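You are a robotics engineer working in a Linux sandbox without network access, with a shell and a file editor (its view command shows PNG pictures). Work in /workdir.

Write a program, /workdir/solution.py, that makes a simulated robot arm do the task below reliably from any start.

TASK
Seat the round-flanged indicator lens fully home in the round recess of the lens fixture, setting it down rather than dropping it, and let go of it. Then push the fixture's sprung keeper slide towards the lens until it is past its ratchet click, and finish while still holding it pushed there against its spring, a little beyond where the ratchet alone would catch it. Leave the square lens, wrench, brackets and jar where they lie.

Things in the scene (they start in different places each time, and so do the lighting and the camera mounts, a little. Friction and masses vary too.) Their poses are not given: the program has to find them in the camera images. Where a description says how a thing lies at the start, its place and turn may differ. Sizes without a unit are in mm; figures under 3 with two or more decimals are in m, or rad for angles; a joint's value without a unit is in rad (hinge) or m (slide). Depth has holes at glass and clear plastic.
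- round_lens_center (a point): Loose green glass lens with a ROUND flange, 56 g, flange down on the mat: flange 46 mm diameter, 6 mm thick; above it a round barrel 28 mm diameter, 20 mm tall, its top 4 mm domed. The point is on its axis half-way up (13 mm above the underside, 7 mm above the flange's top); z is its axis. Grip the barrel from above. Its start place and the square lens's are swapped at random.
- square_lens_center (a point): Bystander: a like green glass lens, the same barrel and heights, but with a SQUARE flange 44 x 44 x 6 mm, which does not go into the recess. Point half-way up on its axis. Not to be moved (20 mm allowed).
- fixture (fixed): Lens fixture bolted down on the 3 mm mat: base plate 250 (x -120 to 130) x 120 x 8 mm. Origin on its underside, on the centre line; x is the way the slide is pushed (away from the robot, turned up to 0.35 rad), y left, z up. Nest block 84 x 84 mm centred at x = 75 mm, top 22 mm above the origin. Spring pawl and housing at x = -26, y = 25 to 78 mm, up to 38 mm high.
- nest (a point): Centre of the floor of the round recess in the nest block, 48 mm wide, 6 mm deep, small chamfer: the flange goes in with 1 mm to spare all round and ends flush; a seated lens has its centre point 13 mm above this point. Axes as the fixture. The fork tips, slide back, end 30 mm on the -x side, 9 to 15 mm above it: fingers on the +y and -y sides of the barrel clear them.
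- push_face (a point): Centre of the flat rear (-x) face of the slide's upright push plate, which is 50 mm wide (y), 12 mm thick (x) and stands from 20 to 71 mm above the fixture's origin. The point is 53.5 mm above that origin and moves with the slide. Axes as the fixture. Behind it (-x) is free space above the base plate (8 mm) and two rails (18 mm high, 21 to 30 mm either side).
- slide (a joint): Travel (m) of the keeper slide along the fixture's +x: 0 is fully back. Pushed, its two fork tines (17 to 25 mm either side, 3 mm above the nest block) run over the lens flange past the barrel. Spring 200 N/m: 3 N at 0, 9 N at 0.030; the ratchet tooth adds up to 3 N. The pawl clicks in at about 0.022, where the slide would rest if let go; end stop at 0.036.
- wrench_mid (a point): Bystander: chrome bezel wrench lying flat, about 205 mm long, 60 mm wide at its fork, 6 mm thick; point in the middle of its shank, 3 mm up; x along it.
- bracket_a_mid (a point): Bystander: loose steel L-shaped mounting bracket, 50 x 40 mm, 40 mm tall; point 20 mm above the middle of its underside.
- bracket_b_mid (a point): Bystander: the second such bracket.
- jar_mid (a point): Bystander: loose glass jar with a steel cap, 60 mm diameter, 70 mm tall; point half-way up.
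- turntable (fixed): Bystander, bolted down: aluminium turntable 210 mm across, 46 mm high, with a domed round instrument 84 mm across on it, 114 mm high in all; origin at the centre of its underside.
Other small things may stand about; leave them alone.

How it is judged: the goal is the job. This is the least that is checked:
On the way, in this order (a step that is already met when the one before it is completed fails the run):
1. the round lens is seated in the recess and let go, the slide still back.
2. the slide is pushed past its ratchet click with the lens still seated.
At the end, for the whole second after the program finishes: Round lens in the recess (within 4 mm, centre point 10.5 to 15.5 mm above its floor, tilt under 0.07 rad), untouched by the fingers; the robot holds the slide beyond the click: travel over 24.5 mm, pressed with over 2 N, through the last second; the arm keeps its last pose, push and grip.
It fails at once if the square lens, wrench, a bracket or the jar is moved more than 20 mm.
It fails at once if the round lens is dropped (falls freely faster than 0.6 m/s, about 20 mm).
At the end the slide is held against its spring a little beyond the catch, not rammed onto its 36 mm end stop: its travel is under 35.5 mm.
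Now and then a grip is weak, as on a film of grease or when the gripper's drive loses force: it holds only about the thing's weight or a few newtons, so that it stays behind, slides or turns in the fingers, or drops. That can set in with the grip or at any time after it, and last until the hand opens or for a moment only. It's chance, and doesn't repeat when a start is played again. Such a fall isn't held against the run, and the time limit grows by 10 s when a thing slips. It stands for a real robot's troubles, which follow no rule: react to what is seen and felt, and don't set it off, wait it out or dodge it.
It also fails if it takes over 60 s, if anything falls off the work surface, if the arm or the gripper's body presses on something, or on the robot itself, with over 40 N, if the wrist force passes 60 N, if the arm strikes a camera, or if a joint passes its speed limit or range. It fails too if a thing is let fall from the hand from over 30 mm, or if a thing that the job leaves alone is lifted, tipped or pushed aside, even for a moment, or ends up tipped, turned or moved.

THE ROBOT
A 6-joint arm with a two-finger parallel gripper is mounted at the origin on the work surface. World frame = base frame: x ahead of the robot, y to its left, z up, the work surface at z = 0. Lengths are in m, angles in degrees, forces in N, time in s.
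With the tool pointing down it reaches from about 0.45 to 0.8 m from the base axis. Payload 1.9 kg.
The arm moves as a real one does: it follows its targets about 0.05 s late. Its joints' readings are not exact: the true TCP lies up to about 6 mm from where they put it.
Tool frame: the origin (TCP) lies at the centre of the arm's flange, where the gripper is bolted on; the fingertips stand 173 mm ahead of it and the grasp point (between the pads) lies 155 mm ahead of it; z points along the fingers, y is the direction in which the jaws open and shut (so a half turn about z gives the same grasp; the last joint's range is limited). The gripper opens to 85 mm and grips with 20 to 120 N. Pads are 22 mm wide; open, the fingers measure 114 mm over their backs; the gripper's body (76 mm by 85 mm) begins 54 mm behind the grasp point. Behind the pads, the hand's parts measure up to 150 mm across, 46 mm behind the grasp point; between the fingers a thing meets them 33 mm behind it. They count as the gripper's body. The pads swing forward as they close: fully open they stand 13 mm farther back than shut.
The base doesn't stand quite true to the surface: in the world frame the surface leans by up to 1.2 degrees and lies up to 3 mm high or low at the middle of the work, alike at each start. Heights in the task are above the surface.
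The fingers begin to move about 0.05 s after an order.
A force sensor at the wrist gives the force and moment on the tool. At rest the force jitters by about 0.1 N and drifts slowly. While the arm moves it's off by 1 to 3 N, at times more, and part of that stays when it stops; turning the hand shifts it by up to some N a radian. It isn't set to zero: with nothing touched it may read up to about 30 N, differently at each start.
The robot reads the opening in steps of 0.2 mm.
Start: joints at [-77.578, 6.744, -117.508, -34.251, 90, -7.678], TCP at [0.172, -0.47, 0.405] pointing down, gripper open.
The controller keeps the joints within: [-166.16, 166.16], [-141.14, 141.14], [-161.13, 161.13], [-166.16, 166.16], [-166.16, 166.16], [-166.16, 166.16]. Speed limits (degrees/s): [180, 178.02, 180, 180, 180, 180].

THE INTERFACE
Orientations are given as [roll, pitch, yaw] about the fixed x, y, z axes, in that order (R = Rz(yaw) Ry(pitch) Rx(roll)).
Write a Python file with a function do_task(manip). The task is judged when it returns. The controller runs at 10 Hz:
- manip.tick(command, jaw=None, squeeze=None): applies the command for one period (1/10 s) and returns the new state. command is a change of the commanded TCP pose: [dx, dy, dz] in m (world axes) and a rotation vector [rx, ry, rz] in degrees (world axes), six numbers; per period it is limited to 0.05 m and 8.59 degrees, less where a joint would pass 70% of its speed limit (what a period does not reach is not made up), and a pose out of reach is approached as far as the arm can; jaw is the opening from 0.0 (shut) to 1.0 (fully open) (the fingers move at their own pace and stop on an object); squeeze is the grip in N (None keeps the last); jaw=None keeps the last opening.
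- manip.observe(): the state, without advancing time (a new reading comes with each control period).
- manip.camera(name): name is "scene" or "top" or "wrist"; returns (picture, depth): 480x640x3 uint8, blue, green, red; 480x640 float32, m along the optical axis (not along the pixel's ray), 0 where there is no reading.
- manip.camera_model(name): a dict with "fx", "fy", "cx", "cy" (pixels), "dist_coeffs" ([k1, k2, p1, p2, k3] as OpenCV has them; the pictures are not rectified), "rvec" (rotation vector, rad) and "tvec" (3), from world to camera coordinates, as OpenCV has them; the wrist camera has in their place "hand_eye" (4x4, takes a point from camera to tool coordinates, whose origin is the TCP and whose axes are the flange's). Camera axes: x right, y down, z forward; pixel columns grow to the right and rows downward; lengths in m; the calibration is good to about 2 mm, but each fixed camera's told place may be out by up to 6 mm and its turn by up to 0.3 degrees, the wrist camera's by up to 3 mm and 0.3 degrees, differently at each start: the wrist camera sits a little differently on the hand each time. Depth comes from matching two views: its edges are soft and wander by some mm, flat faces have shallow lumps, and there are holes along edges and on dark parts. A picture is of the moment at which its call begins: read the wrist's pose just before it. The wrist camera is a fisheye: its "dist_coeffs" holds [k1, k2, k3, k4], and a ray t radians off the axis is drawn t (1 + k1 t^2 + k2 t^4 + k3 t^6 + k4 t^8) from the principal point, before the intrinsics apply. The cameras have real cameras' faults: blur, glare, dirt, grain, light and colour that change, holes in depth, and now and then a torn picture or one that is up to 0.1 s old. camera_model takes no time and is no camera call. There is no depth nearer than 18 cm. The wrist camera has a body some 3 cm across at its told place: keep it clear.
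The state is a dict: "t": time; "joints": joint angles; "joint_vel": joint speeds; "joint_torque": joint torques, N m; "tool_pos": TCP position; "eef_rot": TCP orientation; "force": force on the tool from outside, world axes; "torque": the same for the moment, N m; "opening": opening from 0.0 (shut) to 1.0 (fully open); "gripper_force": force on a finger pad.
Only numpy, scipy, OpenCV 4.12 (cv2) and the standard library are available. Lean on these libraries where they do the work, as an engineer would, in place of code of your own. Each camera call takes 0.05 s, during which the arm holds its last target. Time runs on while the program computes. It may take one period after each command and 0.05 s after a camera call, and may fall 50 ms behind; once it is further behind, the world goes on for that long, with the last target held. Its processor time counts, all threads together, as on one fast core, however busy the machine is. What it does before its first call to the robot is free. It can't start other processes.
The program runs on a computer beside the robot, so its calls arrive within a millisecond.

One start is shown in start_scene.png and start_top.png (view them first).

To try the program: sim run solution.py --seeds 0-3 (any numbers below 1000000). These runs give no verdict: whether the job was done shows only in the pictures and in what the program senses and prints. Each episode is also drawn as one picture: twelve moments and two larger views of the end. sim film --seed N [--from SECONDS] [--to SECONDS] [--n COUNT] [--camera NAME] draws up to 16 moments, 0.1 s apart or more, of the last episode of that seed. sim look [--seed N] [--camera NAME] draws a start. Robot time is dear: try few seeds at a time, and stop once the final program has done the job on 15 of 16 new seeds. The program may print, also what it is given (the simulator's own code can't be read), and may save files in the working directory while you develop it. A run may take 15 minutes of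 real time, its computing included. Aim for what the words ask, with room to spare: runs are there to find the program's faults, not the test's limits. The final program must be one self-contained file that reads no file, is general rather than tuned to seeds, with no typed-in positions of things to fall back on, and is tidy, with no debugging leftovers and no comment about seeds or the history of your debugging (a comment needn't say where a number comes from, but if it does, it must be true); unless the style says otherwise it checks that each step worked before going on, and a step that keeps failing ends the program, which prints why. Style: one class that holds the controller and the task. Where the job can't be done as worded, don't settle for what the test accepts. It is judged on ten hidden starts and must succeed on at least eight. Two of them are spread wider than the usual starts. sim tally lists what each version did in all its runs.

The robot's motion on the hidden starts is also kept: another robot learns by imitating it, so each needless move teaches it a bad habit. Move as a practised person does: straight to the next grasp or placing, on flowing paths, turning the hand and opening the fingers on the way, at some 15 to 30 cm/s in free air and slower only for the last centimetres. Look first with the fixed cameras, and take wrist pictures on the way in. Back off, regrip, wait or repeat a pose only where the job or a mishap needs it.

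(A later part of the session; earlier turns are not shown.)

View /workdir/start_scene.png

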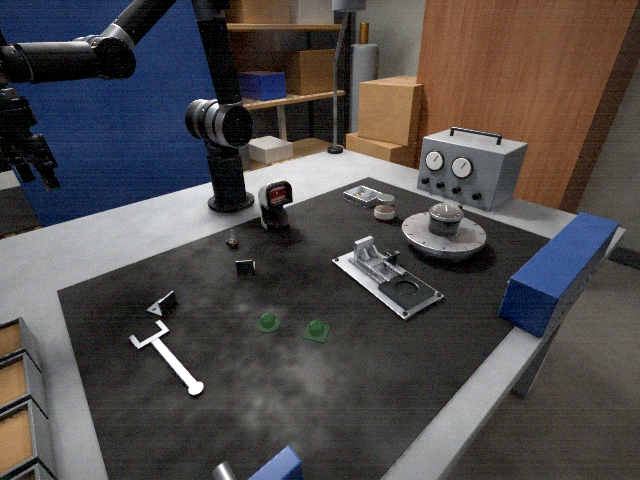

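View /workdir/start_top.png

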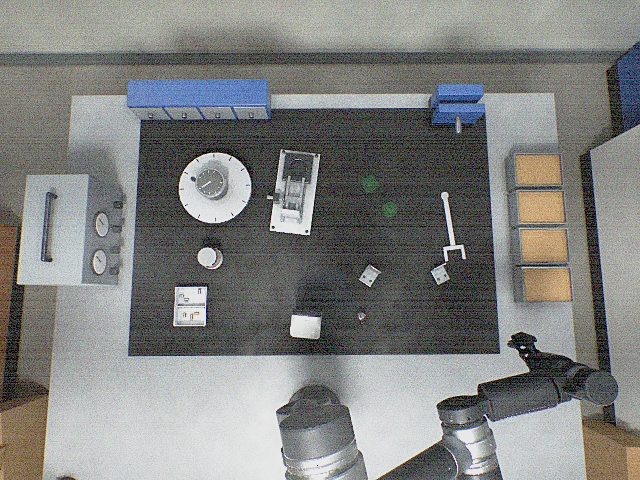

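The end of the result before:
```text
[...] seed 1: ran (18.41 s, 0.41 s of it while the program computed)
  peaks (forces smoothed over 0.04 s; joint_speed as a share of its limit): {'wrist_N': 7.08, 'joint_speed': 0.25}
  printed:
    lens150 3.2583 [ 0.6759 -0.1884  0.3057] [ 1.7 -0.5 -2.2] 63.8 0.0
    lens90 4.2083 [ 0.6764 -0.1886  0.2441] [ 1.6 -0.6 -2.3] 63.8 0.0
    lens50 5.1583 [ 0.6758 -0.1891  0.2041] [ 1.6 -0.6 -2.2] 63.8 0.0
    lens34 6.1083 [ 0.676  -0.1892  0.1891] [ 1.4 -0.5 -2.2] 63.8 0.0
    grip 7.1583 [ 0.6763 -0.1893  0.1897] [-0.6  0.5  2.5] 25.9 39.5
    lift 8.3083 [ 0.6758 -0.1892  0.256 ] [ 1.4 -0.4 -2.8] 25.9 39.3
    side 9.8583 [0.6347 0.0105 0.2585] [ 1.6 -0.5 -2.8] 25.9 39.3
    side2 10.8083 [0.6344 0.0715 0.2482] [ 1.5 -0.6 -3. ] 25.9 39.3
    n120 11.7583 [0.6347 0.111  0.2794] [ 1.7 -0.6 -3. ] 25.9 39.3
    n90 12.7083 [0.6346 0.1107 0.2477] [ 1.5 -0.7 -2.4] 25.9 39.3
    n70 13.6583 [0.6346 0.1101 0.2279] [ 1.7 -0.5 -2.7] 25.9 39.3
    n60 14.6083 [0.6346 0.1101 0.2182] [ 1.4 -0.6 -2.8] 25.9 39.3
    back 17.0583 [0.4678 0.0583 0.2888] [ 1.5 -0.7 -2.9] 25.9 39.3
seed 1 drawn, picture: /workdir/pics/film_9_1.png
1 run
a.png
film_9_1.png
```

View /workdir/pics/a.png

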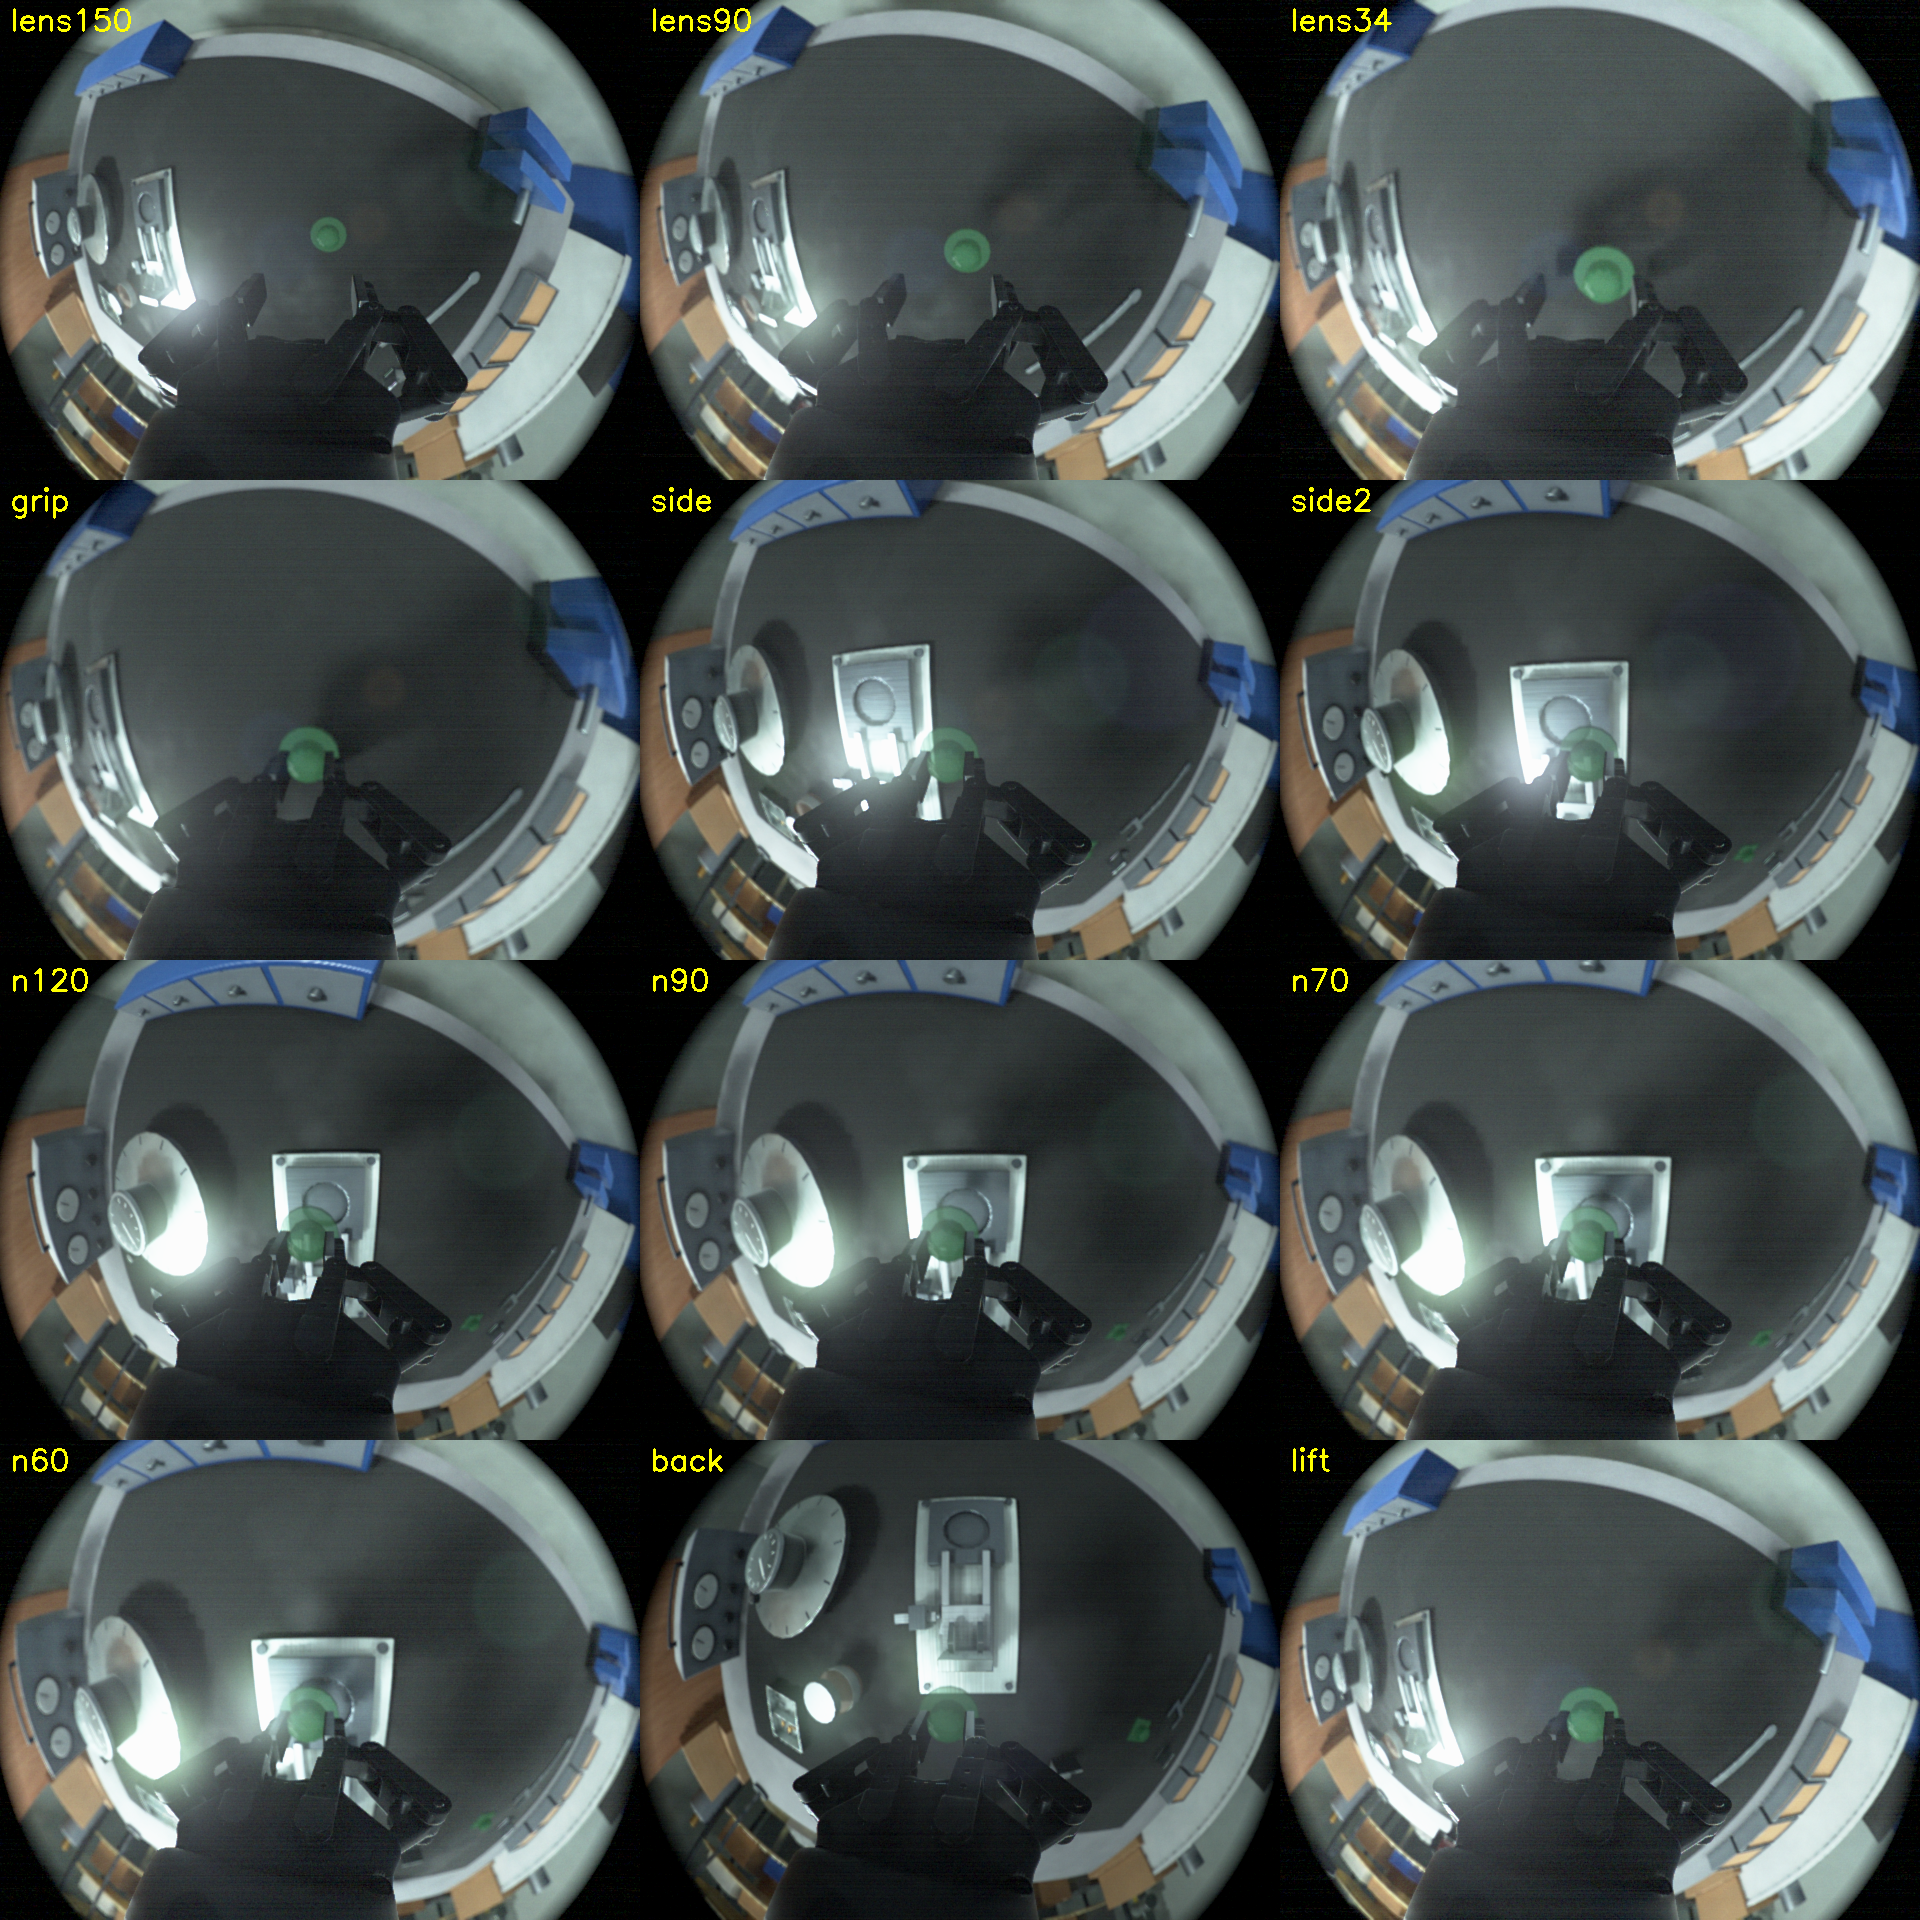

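```bash
cd /workdir; cat > v4.py <<'E'
import pickle,cv2,numpy as np,sys
from scipy.spatial.transform import Rotation as Ro
d=pickle.load(open('data/ex0.pkl','rb'));m=d['m']
K=np.array([[m['fx'],0,m['cx']],[0,m['fy'],m['cy']],[0,0,1]])
def T(s):
    A=np.eye(4);A[:3,:3]=Ro.from_euler('xyz',s['eef_rot'],degrees=True).as_matrix();A[:3,3]=s['tool_pos'];return A@m['hand_eye']
def proj(P,A):
    q=(P-A[:3,3])@A[:3,:3]
    return cv2.fisheye.projectPoints(q.reshape(-1,1,3),np.zeros(3),np.zeros(3),K,m['dist_coeffs'])[0].reshape(*P.shape[:-1],2).astype('f4')
b=d['b'];a=b[3];ex=np.array([np.cos(a),np.sin(a),0]);ey=np.array([-np.sin(a),np.cos(a),0]);o=np.array([b[1],b[2],.003])
t=[]
for p in d['pics']:
    if p[0] not in('side','side2','n90','n60','back'):continue
    X,Y=np.meshgrid(np.arange(.15,-.14,-.0004),np.arange(.075,-.085,-.0004),indexing='ij')
    uv=proj(o+X[...,None]*ex+Y[...,None]*ey+[0,0,.022],T(p[1]))
    t.append(cv2.remap(p[2],uv[...,0],uv[...,1],cv2.INTER_CUBIC))
    dp=p[3];print(p[0],(dp>0).mean())
z=[cv2.resize(p[2][200:350,235:385],(400,400),interpolation=cv2.INTER_CUBIC) for p in d['pics'] if p[0] in('lens34','grip','lift','n70','n60')]
dd=[]
for p in d['pics']:
  if p[0] in('lens90','side','n90','n60','back'):
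    dp=p[3];c=cv2.applyColorMap(np.clip((dp-.15)/.15*255,0,255).astype('u1'),cv2.COLORMAP_TURBO); c[dp==0]=255;dd.append(c[20:420,120:520])
cv2.imwrite('pics/a.png',np.vstack([np.hstack(t),np.hstack(z),np.hstack(dd)]))
E
python3 v4.py
```

View /workdir/pics/a.png

View /workdir/pics/film_9_1.png

```text
side 0.281240234375
side2 0.23334309895833333
n90 0.2198828125
n60 0.08431640625
back 0.309306640625
```

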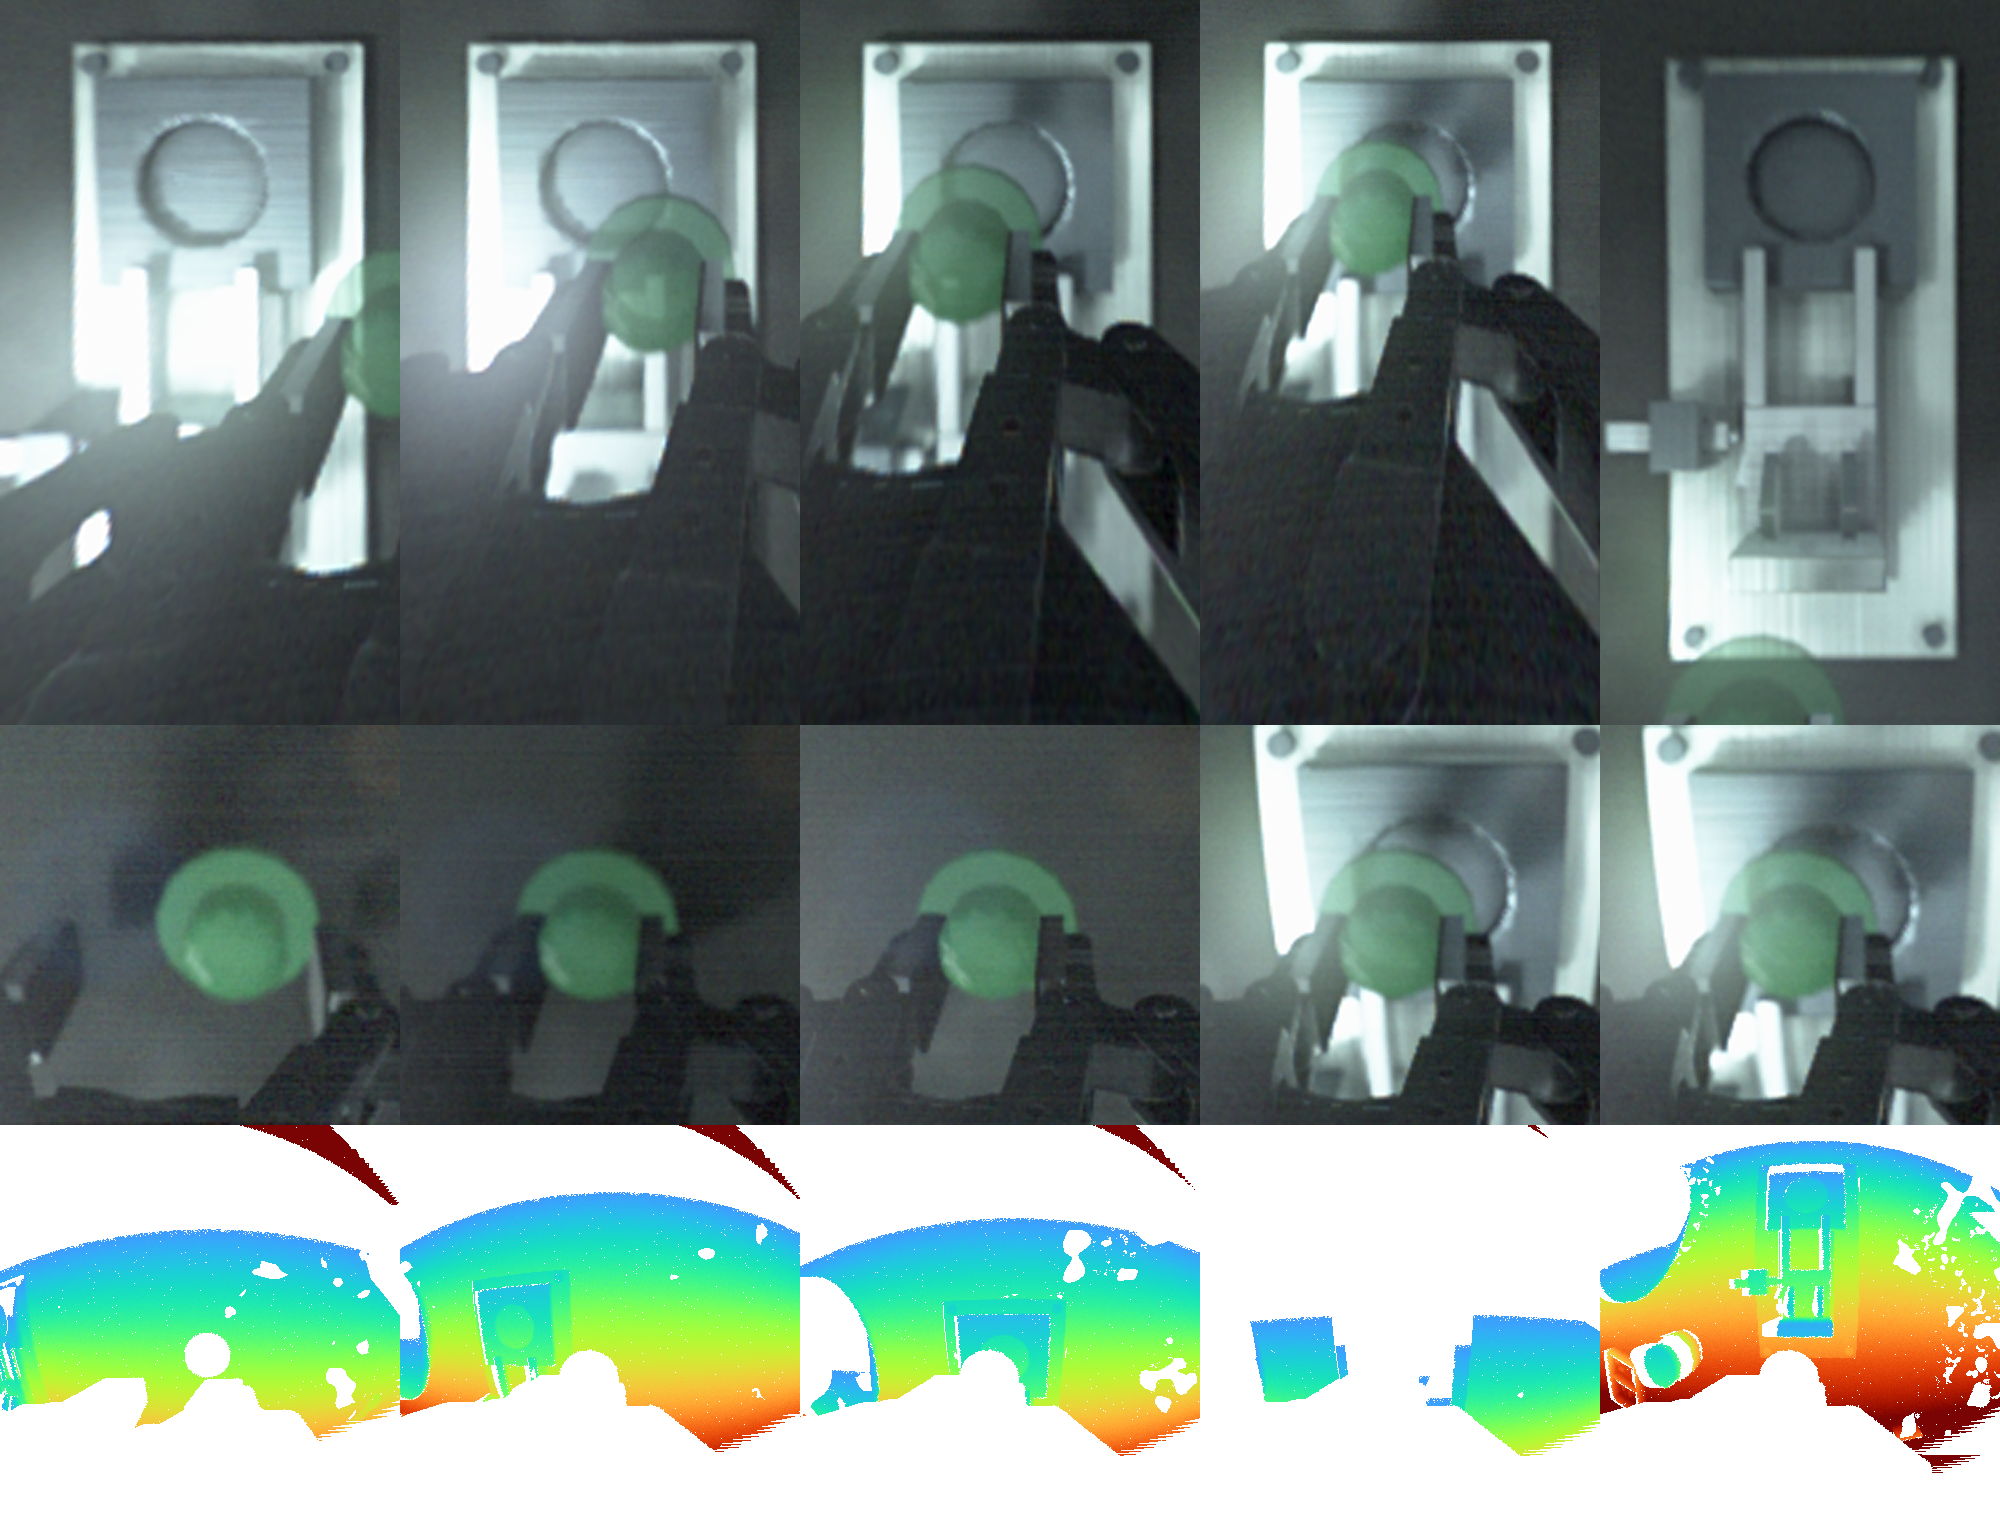

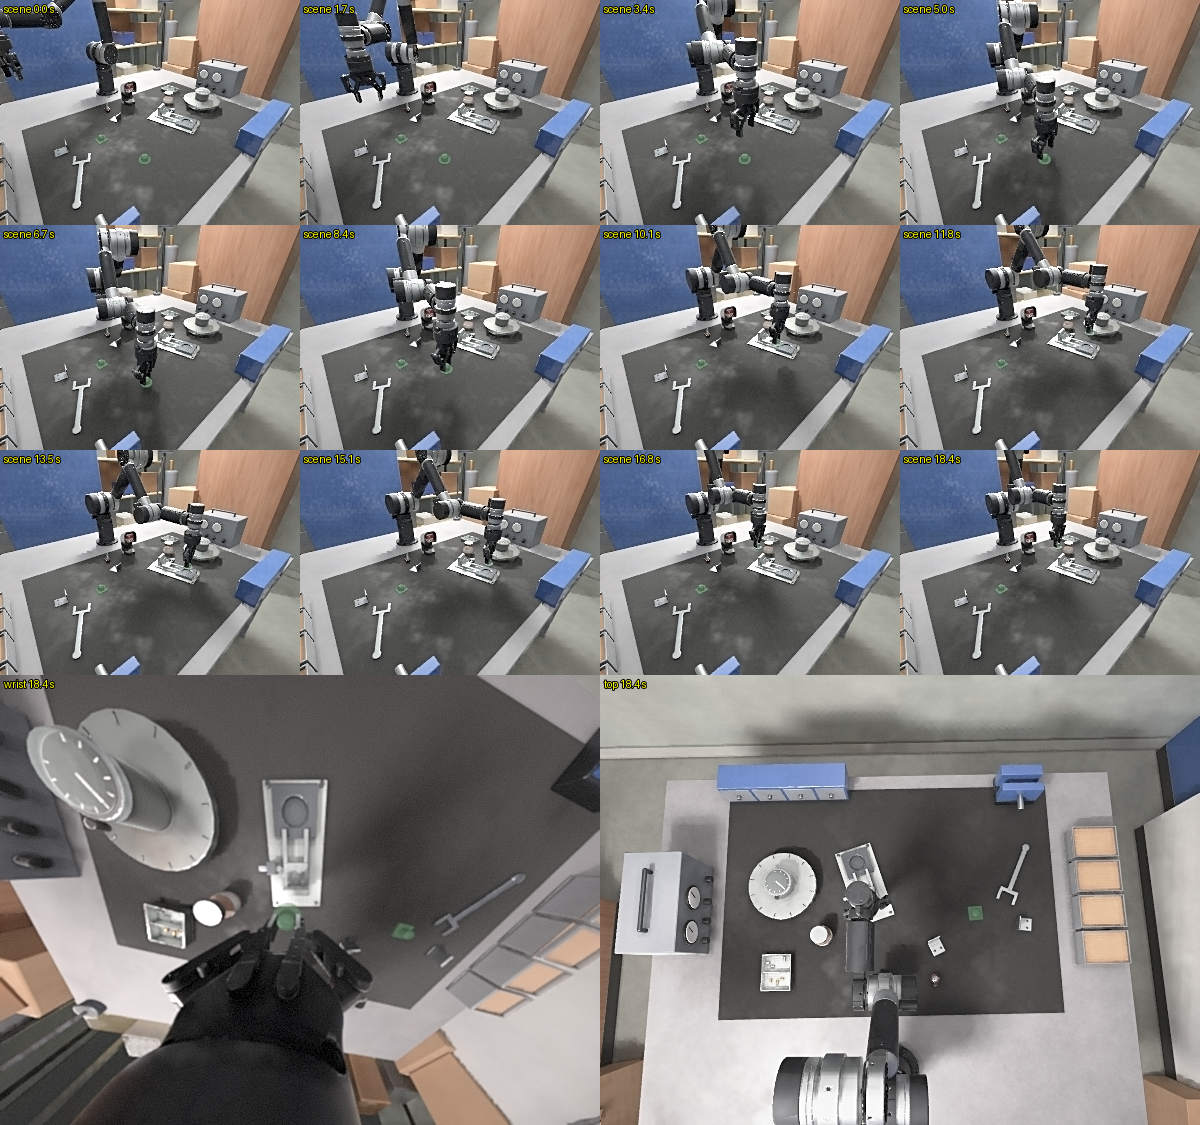

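```bash
cd /workdir; cat > v5.py <<'E'
import pickle,numpy as np
np.set_printoptions(linewidth=200,suppress=True,precision=2)
d=pickle.load(open('data/ex0.pkl','rb'))
P=np.array([0.1718366 , -0.46950307,  0.40418095])
for i,(s,c) in enumerate(d['log'][:125]):
    P=P+c
    print(f"{s['t']:.2f}",c*1e3,(s['tool_pos']-P)*1e3,s['eef_rot'],s['force'],s['torque'].round(3)*1e3,round(s['opening']*85,1),round(s['gripper_force'],1))
E
python3 v5.py
```

```text
0.56 [ 2.36  1.31 -0.46] [-2.02 -1.19  0.46] [-179.99    0.07  -69.86] [ 0.73 -4.88 -1.98] [-0. 24. 10.] 79.5 0.0
0.66 [ 6.81  3.79 -1.34] [-4.46 -3.31  2.  ] [180.    -0.03 -69.1 ] [ 0.66 -5.22 -2.44] [-12.  15.  17.] 65.9 0.0
0.76 [10.88  6.05 -2.14] [-5.82 -4.25  2.36] [179.99  -0.08 -67.47] [ 0.8 -4.6 -3.3] [-1.  9. 15.] 63.8 0.0
0.86 [14.55  8.09 -2.86] [-6.91 -4.4   2.  ] [180.    -0.   -65.13] [ 0.23 -4.75 -3.22] [12. 12. 15.] 63.8 0.0
0.96 [17.85  9.92 -3.51] [-8.2  -4.71  3.34] [179.98  -0.12 -62.27] [ 1.98 -5.03 -3.03] [ 1. 10. -4.] 63.8 0.0
1.06 [20.75 11.54 -4.08] [-9.47 -5.16  4.85] [179.95  -0.28 -58.9 ] [-0.27 -5.24 -1.26] [22. 21. -1.] 63.8 0.0
1.16 [23.27 12.94 -4.58] [-10.57  -5.73   5.15] [179.94  -0.29 -55.06] [ 0.   -5.34 -3.82] [-0. 13.  8.] 63.8 0.0
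1.26 [25.4  14.12 -5.  ] [-11.49  -6.24   5.28] [179.94  -0.28 -50.83] [ 1.4  -3.44 -2.53] [-3.  8. -3.] 63.8 0.0
1.36 [27.14 15.09 -5.34] [-12.54  -6.16   4.45] [179.96  -0.16 -46.27] [ 2.55 -4.21 -1.31] [-3.  9.  0.] 63.8 0.0
1.46 [28.49 15.85 -5.61] [-13.66  -5.71   2.79] [-179.98    0.09  -41.44] [ 2.6  -2.24 -3.66] [ 8. 17. -2.] 63.8 0.0
1.56 [29.46 16.38 -5.8 ] [-14.12  -6.01   2.99] [-179.98    0.07  -36.42] [ 1.29 -3.36 -2.14] [ -5.  11. -23.] 63.8 0.0
1.66 [30.04 16.71 -5.91] [-14.39  -6.22   3.14] [-179.98    0.06  -31.26] [ 1.09 -1.38 -3.02] [10. 14.  4.] 63.8 0.0
1.76 [30.24 16.81 -5.95] [-14.5   -6.28   3.12] [-179.98    0.07  -26.04] [ 0.85 -3.2  -2.35] [ 12.   9. -21.] 63.8 0.0
1.86 [30.04 16.71 -5.91] [-14.41  -6.24   3.07] [-179.97    0.08  -20.83] [ 1.94 -1.87  0.98] [  4.   3. -12.] 63.8 0.0
1.96 [29.46 16.38 -5.8 ] [-14.07  -6.16   3.38] [179.99  -0.02 -15.68] [ 2.14 -2.14 -2.77] [ -3.  30. -17.] 63.8 0.0
2.06 [28.49 15.85 -5.61] [-13.39  -6.06   4.33] [179.88  -0.27 -10.68] [ 0.89 -1.73 -1.79] [ -3.   8. -10.] 63.8 0.0
2.16 [27.14 15.09 -5.34] [-12.74  -5.69   4.16] [179.88  -0.25  -5.87] [ 3.34 -0.73 -3.1 ] [  0.  25. -14.] 63.8 0.0
2.26 [25.4  14.12 -5.  ] [-11.9   -5.21   3.94] [179.87  -0.24  -1.35] [ 3.69 -0.52 -2.35] [ 13.   9. -15.] 63.8 0.0
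2.36 [23.27 12.94 -4.58] [-10.88  -4.64   3.73] [179.86  -0.24   2.84] [ 1.83 -1.04 -1.69] [ 21.  21. -17.] 63.8 0.0
2.46 [20.75 11.54 -4.08] [-9.68 -3.96  3.47] [179.85  -0.23   6.63] [ 1.99 -1.18 -2.33] [  7.  18. -17.] 63.8 0.0
2.56 [17.85  9.92 -3.51] [-8.3  -3.18  3.18] [179.84  -0.23   9.94] [ 1.92  0.04 -3.44] [ 13.   9. -27.] 63.8 0.0
2.66 [14.55  8.09 -2.86] [-6.75 -2.3   2.85] [179.84  -0.23  12.71] [ 2.14 -0.55 -0.88] [ 23.  18. -25.] 63.8 0.0
2.76 [10.88  6.05 -2.14] [-5.02 -1.32  2.47] [179.83  -0.23  14.88] [ 1.19 -0.89 -0.9 ] [  8.   1. -17.] 63.8 0.0
2.86 [ 6.81  3.79 -1.34] [-3.11 -0.29  2.  ] [179.84  -0.21  16.37] [ 2.2  -0.23 -2.7 ] [  6.  11. -15.] 63.8 0.0
2.96 [ 2.36  1.31 -0.46] [-0.94  0.51  1.26] [179.88  -0.15  17.1 ] [ 1.18 -0.62 -2.22] [  1.   3. -10.] 63.8 0.0
3.06 [ 0.  0. -0.] [-0.06  0.64  0.9 ] [179.91  -0.11  17.24] [ 1.48 -0.71 -2.21] [-6. 30. -8.] 63.8 0.0
3.16 [ 0.  0. -0.] [-0.09  0.65  0.77] [179.94  -0.08  17.24] [ 1.61 -0.7  -2.26] [  1.  22. -11.] 63.8 0.0
3.26 [ 0.  0. -0.] [-0.11  0.66  0.66] [179.95  -0.06  17.24] [ 1.67 -0.45 -2.23] [  5.  13. -10.] 63.8 0.0
3.41 [ 0.    0.   -4.44] [0.06 0.6  3.41] [-179.98    0.03   17.24] [ 1.67 -0.68 -2.04] [13. 41. -3.] 63.8 0.0
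3.51 [  0.     0.   -11.11] [1.12 0.18 9.14] [179.78  -0.28  17.24] [ 1.11 -0.67 -0.71] [-20.  -2.  -6.] 63.8 0.0
3.61 [  0.     0.   -14.44] [1.   0.23 9.16] [179.84  -0.2   17.24] [ 1.73 -0.49 -3.31] [  5.  29. -23.] 63.8 0.0
3.71 [  0.     0.   -14.44] [0.73 0.34 7.17] [179.97  -0.04  17.24] [ 1.52 -0.61 -2.62] [  7.  36. -14.] 63.8 0.0
3.81 [  0.     0.   -11.11] [0.61 0.38 4.51] [-179.97    0.03   17.24] [ 1.76 -0.79 -2.63] [ 8. 30. -9.] 63.8 0.0
3.91 [ 0.    0.   -4.44] [0.34 0.52 0.44] [-179.89    0.08   17.24] [ 0.8  -0.45 -3.22] [  3.  18. -18.] 63.8 0.0
4.01 [ 0.  0. -0.] [ 0.31  0.53 -0.89] [-179.93    0.03   17.24] [ 1.6  -0.39 -1.92] [-9.  6.  2.] 63.8 0.0
4.11 [ 0.  0. -0.] [ 0.31  0.53 -0.89] [-179.94    0.02   17.24] [ 1.71 -0.49 -2.26] [-9.  5.  0.] 63.8 0.0
4.21 [ 0.  0. -0.] [ 0.31  0.53 -0.89] [-179.94    0.02   17.24] [ 1.59 -0.56 -2.34] [ -1.  29. -18.] 63.8 0.0
4.36 [ 0.    0.   -2.96] [0.31 0.53 2.59] [179.95  -0.12  17.24] [ 1.81 -0.55 -1.91] [-5. 35. -1.] 63.8 0.0
4.46 [ 0.    0.   -7.41] [0.53 0.45 8.02] [179.75  -0.38  17.24] [ 1.64 -0.57 -1.09] [-17.  29.  -3.] 63.8 0.0
4.56 [ 0.    0.   -9.63] [0.42 0.49 7.56] [179.83  -0.27  17.24] [ 2.15 -0.75 -1.26] [ 13.  22. -14.] 63.8 0.0
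4.66 [ 0.    0.   -9.63] [0.11 0.61 4.87] [179.98  -0.08  17.26] [ 2.33 -1.   -2.58] [ -4.  32. -21.] 63.8 0.0
4.76 [ 0.    0.   -7.41] [-0.02  0.65  2.48] [-179.94    0.01   17.26] [ 1.84 -1.03 -2.47] [ 0. 25. -8.] 63.8 0.0
4.86 [ 0.    0.   -2.96] [-0.14  0.66 -0.14] [-179.91    0.06   17.26] [ 1.7  -0.18 -2.59] [ 17.  25. -10.] 63.8 0.0
4.96 [ 0.  0. -0.] [-0.21  0.28 -0.92] [-179.93    0.03   17.23] [ 1.44 -0.81 -1.89] [ 2. 26. -5.] 63.8 0.0
5.06 [ 0.  0. -0.] [-0.27  0.09 -0.93] [-179.93    0.03   17.21] [ 1.49 -0.57 -2.05] [-6. 17. -4.] 63.8 0.0
5.16 [ 0.  0. -0.] [-0.28  0.04 -0.94] [-179.93    0.03   17.21] [ 1.6  -0.62 -2.24] [ -2.  30. -11.] 63.8 0.0
5.31 [ 0.    0.   -1.19] [-0.26  0.02  0.37] [-179.95    0.     17.2 ] [ 1.38 -0.52 -2.21] [-10.  21.  -1.] 63.8 0.0
5.41 [ 0.    0.   -2.96] [-0.1  -0.04  3.49] [179.92  -0.16  17.2 ] [ 1.42 -0.76 -1.99] [ -4.  15. -10.] 63.8 0.0
5.51 [ 0.    0.   -3.85] [-0.2  -0.    3.68] [179.93  -0.14  17.2 ] [ 1.63 -0.58 -1.89] [ 2. 22.  0.] 63.8 0.0
5.61 [ 0.    0.   -3.85] [-0.47  0.1   2.09] [-179.97   -0.02   17.2 ] [ 1.48 -0.18 -2.47] [ -5.  33. -13.] 63.8 0.0
5.71 [ 0.    0.   -2.96] [-0.62  0.16  0.67] [-179.92    0.05   17.2 ] [ 1.21 -0.65 -3.05] [ 11.  32. -14.] 63.8 0.0
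5.81 [ 0.    0.   -1.19] [-0.4   0.07 -0.06] [-179.94    0.02   17.2 ] [ 1.4  -0.69 -2.49] [ -1.  23. -21.] 63.8 0.0
5.91 [ 0.  0. -0.] [-0.19 -0.01 -0.09] [-179.97   -0.02   17.2 ] [ 1.37 -0.41 -2.2 ] [ 5. 35. -7.] 63.8 0.0
6.01 [ 0.  0. -0.] [-0.11 -0.04  0.05] [-179.98   -0.04   17.2 ] [ 1.41 -0.54 -2.18] [ 5. 26. -1.] 63.8 0.0
6.11 [ 0.  0. -0.] [-0.08 -0.05  0.09] [-179.99   -0.04   17.2 ] [ 1.4  -0.48 -2.16] [ 12.  14. -12.] 63.8 0.0
6.26 [0. 0. 0.] [-0.06 -0.06  0.13] [-179.99   -0.05   17.2 ] [ 1.4  -0.48 -2.37] [-3. 27. -5.] 57.9 0.0
6.36 [0. 0. 0.] [ 0.02 -0.17  0.34] [179.98  -0.07  17.2 ] [ 1.9  -1.83 -1.07] [-266.  -58.   -9.] 43.2 0.6
6.46 [0. 0. 0.] [ 0.08 -0.23  0.45] [179.97  -0.09  17.2 ] [ 1.62 -1.86 -1.02] [-256.  -56.   -9.] 28.2 0.6
6.56 [0. 0. 0.] [ 0.2  -0.24  0.72] [179.95  -0.13  17.2 ] [-0.57  0.44  2.67] [185. 440. -22.] 25.9 39.5
6.66 [0. 0. 0.] [ 0.2  -0.24  0.71] [179.95  -0.13  17.2 ] [-0.67  0.5   2.54] [174. 418.  -9.] 25.9 39.5
6.76 [0. 0. 0.] [ 0.2  -0.24  0.71] [179.95  -0.13  17.2 ] [-0.64  0.57  2.63] [185. 435. -14.] 25.9 39.5
6.86 [0. 0. 0.] [ 0.2  -0.24  0.72] [179.95  -0.13  17.2 ] [-0.6   0.61  2.58] [184. 443.   2.] 25.9 39.5
6.96 [0. 0. 0.] [ 0.2  -0.24  0.72] [179.95  -0.13  17.2 ] [-0.65  0.59  2.58] [176. 422. -10.] 25.9 39.5
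7.06 [0. 0. 0.] [ 0.2  -0.24  0.72] [179.95  -0.13  17.2 ] [-0.64  0.56  2.56] [168. 416. -10.] 25.9 39.5
7.16 [0. 0. 0.] [ 0.2  -0.24  0.72] [179.95  -0.13  17.2 ] [-0.59  0.5   2.47] [179. 434. -20.] 25.9 39.5
7.31 [0.   0.   2.84] [ 0.22 -0.26 -1.58] [179.94  -0.13  17.2 ] [ 1.46 -0.87 -2.78] [  5.  11. -15.] 25.9 39.3
7.41 [0.   0.   7.48] [ 0.31 -0.29 -4.68] [-179.98   -0.04   17.2 ] [ 1.13 -1.14 -3.61] [  0.  43. -14.] 25.9 39.3
7.51 [ 0.    0.   10.57] [ 0.7  -0.44 -4.31] [179.93  -0.15  17.2 ] [ 1.39 -1.36 -2.77] [-4. 32. -8.] 25.9 39.3
7.61 [ 0.    0.   12.12] [ 0.78 -0.47 -3.32] [179.86  -0.23  17.17] [ 1.32 -0.73 -3.54] [-11.  27.   0.] 25.9 39.3
7.71 [ 0.    0.   12.12] [ 0.42 -0.33 -3.09] [179.88  -0.21  17.17] [ 1.74 -0.83 -2.73] [-15.  20. -11.] 25.9 39.3
7.81 [ 0.    0.   10.57] [-0.14 -0.11 -3.04] [179.95  -0.12  17.17] [ 1.14 -0.2  -1.9 ] [  6.  23. -18.] 25.9 39.3
7.91 [0.   0.   7.48] [-0.77  0.13 -2.73] [-179.95    0.     17.17] [ 1.24 -0.73 -2.35] [  1.  33. -10.] 25.9 39.3
8.01 [0.   0.   2.84] [-0.69  0.1  -0.59] [-179.97   -0.01   17.17] [ 1.28 -0.3  -2.19] [ -5.  19. -15.] 25.9 39.3
8.11 [0. 0. 0.] [-0.39 -0.02  0.66] [-179.99   -0.04   17.17] [ 1.53 -0.5  -3.  ] [ 3. 24. -5.] 25.9 39.3
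8.21 [0. 0. 0.] [-0.33 -0.04  0.78] [-180.     -0.06   17.17] [ 1.47 -0.37 -3.15] [-9. 23. -6.] 25.9 39.3
8.31 [0. 0. 0.] [-0.22 -0.09  0.99] [179.98  -0.08  17.17] [ 1.37 -0.4  -2.82] [ 12.  39. -24.] 25.9 39.3
8.46 [-0.81  3.92  0.06] [ 0.61 -3.96  0.97] [179.98  -0.08  17.06] [ 1.78 -1.18 -2.67] [-29.   2. -17.] 25.9 39.3
8.56 [-2.25 10.84  0.16] [ 1.16 -9.03 -0.26] [-179.94    0.03   16.87] [ 1.48 -0.98 -3.36] [-64.   5. -20.] 25.9 39.3
8.66 [-3.4  16.38  0.25] [  1.32 -10.44  -0.6 ] [-179.93    0.04   16.92] [ 0.83 -0.57 -3.51] [-9. 20. -9.] 25.9 39.3
8.76 [-4.27 20.53  0.31] [  1.79 -11.39  -0.34] [-179.93    0.04   16.98] [ 2.61 -1.04 -3.18] [-15.  36. -16.] 25.9 39.3
8.86 [-4.84 23.29  0.35] [  2.15 -12.22  -0.17] [-179.94    0.03   17.01] [ 1.65 -1.96 -2.43] [-20.   3.  -2.] 25.9 39.3
8.96 [-5.13 24.68  0.37] [  2.3  -12.52  -0.14] [-179.94    0.03   17.03] [ 1.07 -0.71 -2.91] [-1. 35. -3.] 25.9 39.3
9.06 [-5.13 24.68  0.37] [  2.3  -12.21  -0.11] [-179.94    0.04   17.05] [ 2.87 -1.31 -3.78] [18. 29. -8.] 25.9 39.3
9.16 [-4.84 23.29  0.35] [  2.17 -11.3   -0.06] [-179.94    0.04   17.07] [ 1.33 -0.26 -2.46] [ 15.  31. -13.] 25.9 39.3
9.26 [-4.27 20.53  0.31] [ 1.9  -9.77 -0.02] [-179.94    0.04   17.1 ] [ 2.1  -0.17 -2.61] [ 13.  29. -14.] 25.9 39.3
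9.36 [-3.4  16.38  0.25] [ 1.5  -7.51  0.11] [-179.95    0.02   17.13] [ 1.26 -1.09 -2.83] [18. 29. -9.] 25.9 39.3
9.46 [-2.25 10.84  0.16] [ 0.94 -4.48  0.28] [-179.97   -0.02   17.18] [ 1.13  0.37 -3.45] [21. 29. -7.] 25.9 39.3
9.56 [-0.81  3.92  0.06] [ 0.27 -1.01  0.39] [-179.98   -0.04   17.23] [ 1.71  0.2  -2.69] [ 32.  27. -11.] 25.9 39.3
9.66 [-0.  0.  0.] [0.01 0.36 0.46] [-179.99   -0.06   17.21] [ 1.5  -1.06 -2.78] [-24.  22. -11.] 25.9 39.3
9.76 [-0.  0.  0.] [0.02 0.38 0.5 ] [-179.99   -0.06   17.21] [ 1.6  -0.67 -2.73] [-3. 20. -3.] 25.9 39.3
9.86 [-0.  0.  0.] [0.03 0.38 0.53] [-179.99   -0.07   17.21] [ 1.55 -0.55 -2.79] [ 9. 26. -3.] 25.9 39.3
10.01 [ 0.    4.44 -0.74] [ 0.06 -3.11  1.49] [179.99  -0.13  17.11] [ 1.68 -1.04 -2.85] [-50.  20.  -7.] 25.9 39.3
10.11 [ 0.   11.11 -1.85] [ 0.05 -7.02  3.81] [179.93  -0.28  16.99] [ 1.94 -1.15 -2.05] [-44.  21.  11.] 25.9 39.3
10.21 [ 0.   14.44 -2.41] [-0.31 -7.57  3.79] [179.95  -0.24  17.05] [ 1.96 -1.22 -1.46] [-22.  33. -15.] 25.9 39.3
10.31 [ 0.   14.44 -2.41] [-1.11 -6.19  1.36] [-179.95    0.03   17.16] [ 2.77 -1.52 -2.91] [18. 40. -1.] 25.9 39.3
10.41 [ 0.   11.11 -1.85] [-1.03 -3.7   0.26] [-179.93    0.09   17.26] [ 1.66 -0.71 -3.31] [14. 39. -5.] 25.9 39.3
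10.51 [ 0.    4.44 -0.74] [-0.59 -0.2   0.05] [-179.96    0.02   17.32] [ 2.09 -0.67 -3.19] [20. 38. -7.] 25.9 39.3
10.61 [ 0.  0. -0.] [-0.35  1.33  0.06] [-179.97   -0.02   17.29] [ 1.81 -1.02 -2.94] [-37.  27.  -3.] 25.9 39.3
10.71 [ 0.  0. -0.] [-0.31  1.35  0.12] [-179.97   -0.03   17.29] [ 1.64 -0.77 -2.92] [-13.  21. -19.] 25.9 39.3
10.81 [ 0.  0. -0.] [-0.26  1.36  0.19] [-179.98   -0.04   17.29] [ 1.48 -0.6  -2.99] [12. 35. -6.] 25.9 39.3
10.96 [0.   2.96 2.22] [ 0.05 -1.6  -1.59] [-179.99   -0.1    17.2 ] [ 1.59 -0.65 -2.55] [-29.  27. -18.] 25.9 39.3
11.06 [0.   7.41 5.56] [ 0.27 -5.57 -4.74] [-179.96    0.02   16.98] [ 0.44 -1.17 -3.13] [-49.  34.   1.] 25.9 39.3
11.16 [0.   9.63 7.22] [ 0.3  -6.09 -4.48] [-179.96    0.     17.01] [ 1.64 -1.08 -3.74] [-13.  34. -12.] 25.9 39.3
11.26 [0.   9.63 7.22] [ 0.33 -4.84 -2.54] [180.    -0.15  17.11] [ 2.12 -0.19 -2.3 ] [16. 24. -4.] 25.9 39.3
11.36 [0.   7.41 5.56] [ 0.22 -2.83 -0.82] [179.98  -0.21  17.2 ] [ 2.01 -0.03 -2.61] [ 20.  35. -12.] 25.9 39.3
11.46 [0.   2.96 2.22] [ 0.12 -0.28  0.97] [179.98  -0.23  17.26] [ 1.83 -0.46 -2.63] [ 26.  19. -10.] 25.9 39.3
11.56 [0. 0. 0.] [0.03 0.81 1.4 ] [180.    -0.17  17.25] [ 1.64 -0.95 -3.19] [-14.  18.   6.] 25.9 39.3
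11.66 [0. 0. 0.] [0.03 0.83 1.4 ] [180.    -0.17  17.25] [ 1.6  -0.75 -2.98] [-15.  41. -20.] 25.9 39.3
11.76 [0. 0. 0.] [0.03 0.83 1.41] [180.    -0.17  17.25] [ 1.7  -0.57 -2.95] [ 7. 24. -3.] 25.9 39.3
11.91 [ 0.    0.   -2.22] [0.04 0.84 3.48] [180.    -0.16  17.25] [ 1.52 -0.49 -2.2 ] [ -0.  25. -12.] 25.9 39.3
12.01 [ 0.    0.   -5.56] [0.57 0.87 6.52] [179.97  -0.29  17.25] [ 2.54 -1.29 -2.25] [ 20.  21. -17.] 25.9 39.3
12.11 [ 0.    0.   -7.22] [0.64 0.85 6.28] [179.94  -0.28  17.25] [ 1.96 -0.25 -3.48] [ -2.  32. -21.] 25.9 39.3
12.21 [ 0.    0.   -7.22] [0.14 0.81 3.98] [179.99  -0.06  17.25] [ 1.62 -0.35 -2.32] [-6. 12. -8.] 25.9 39.3
12.31 [ 0.    0.   -5.56] [-0.08  0.79  2.11] [-179.99    0.03   17.25] [ 1.84 -0.59 -3.24] [  1.  34. -16.] 25.9 39.3
12.41 [ 0.    0.   -2.22] [-0.16  0.79  0.23] [-179.98    0.05   17.25] [ 1.34 -0.71 -2.86] [-15.  35. -14.] 25.9 39.3
12.51 [ 0.  0. -0.] [-0.12  0.79 -0.28] [-180.      0.     17.25] [ 1.55 -0.49 -2.27] [-10.   2.   3.] 25.9 39.3
12.61 [ 0.  0. -0.] [-0.12  0.79 -0.29] [-180.      0.     17.25] [ 1.56 -0.43 -2.55] [ -4.  26. -10.] 25.9 39.3
12.71 [ 0.  0. -0.] [-0.08  0.52 -0.29] [-180.      0.     17.23] [ 1.49 -0.67 -2.35] [ 7. 29.  3.] 25.9 39.3
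12.86 [ 0.    0.   -1.48] [0.1  0.09 1.61] [179.98  -0.11  17.19] [ 1.53 -0.52 -2.94] [ 3. 35.  4.] 25.9 39.3
12.96 [ 0.   0.  -3.7] [0.23 0.   4.38] [179.93  -0.29  17.18] [ 1.87 -0.26 -1.81] [ 9. 12. -9.] 25.9 39.3
13.06 [ 0.    0.   -4.81] [ 0.11 -0.04  4.01] [179.95  -0.2   17.18] [ 1.36 -0.32 -2.7 ] [  3.  28. -11.] 25.9 39.3
13.16 [ 0.    0.   -4.81] [-0.04 -0.07  2.7 ] [179.98  -0.08  17.17] [ 1.16 -0.33 -2.67] [ -3.  36. -12.] 25.9 39.3
13.26 [ 0.   0.  -3.7] [-0.08 -0.08  1.53] [180.    -0.02  17.17] [ 1.95 -0.11 -3.22] [  2.  32. -11.] 25.9 39.3
13.36 [ 0.    0.   -1.48] [-0.09 -0.08  0.29] [-180.      0.01   17.17] [ 1.68 -0.56 -3.02] [ 5. 25. -7.] 25.9 39.3
13.46 [ 0.  0. -0.] [-0.05 -0.07 -0.06] [180.    -0.02  17.17] [ 1.72 -0.55 -2.54] [-7. 33.  3.] 25.9 39.3
```

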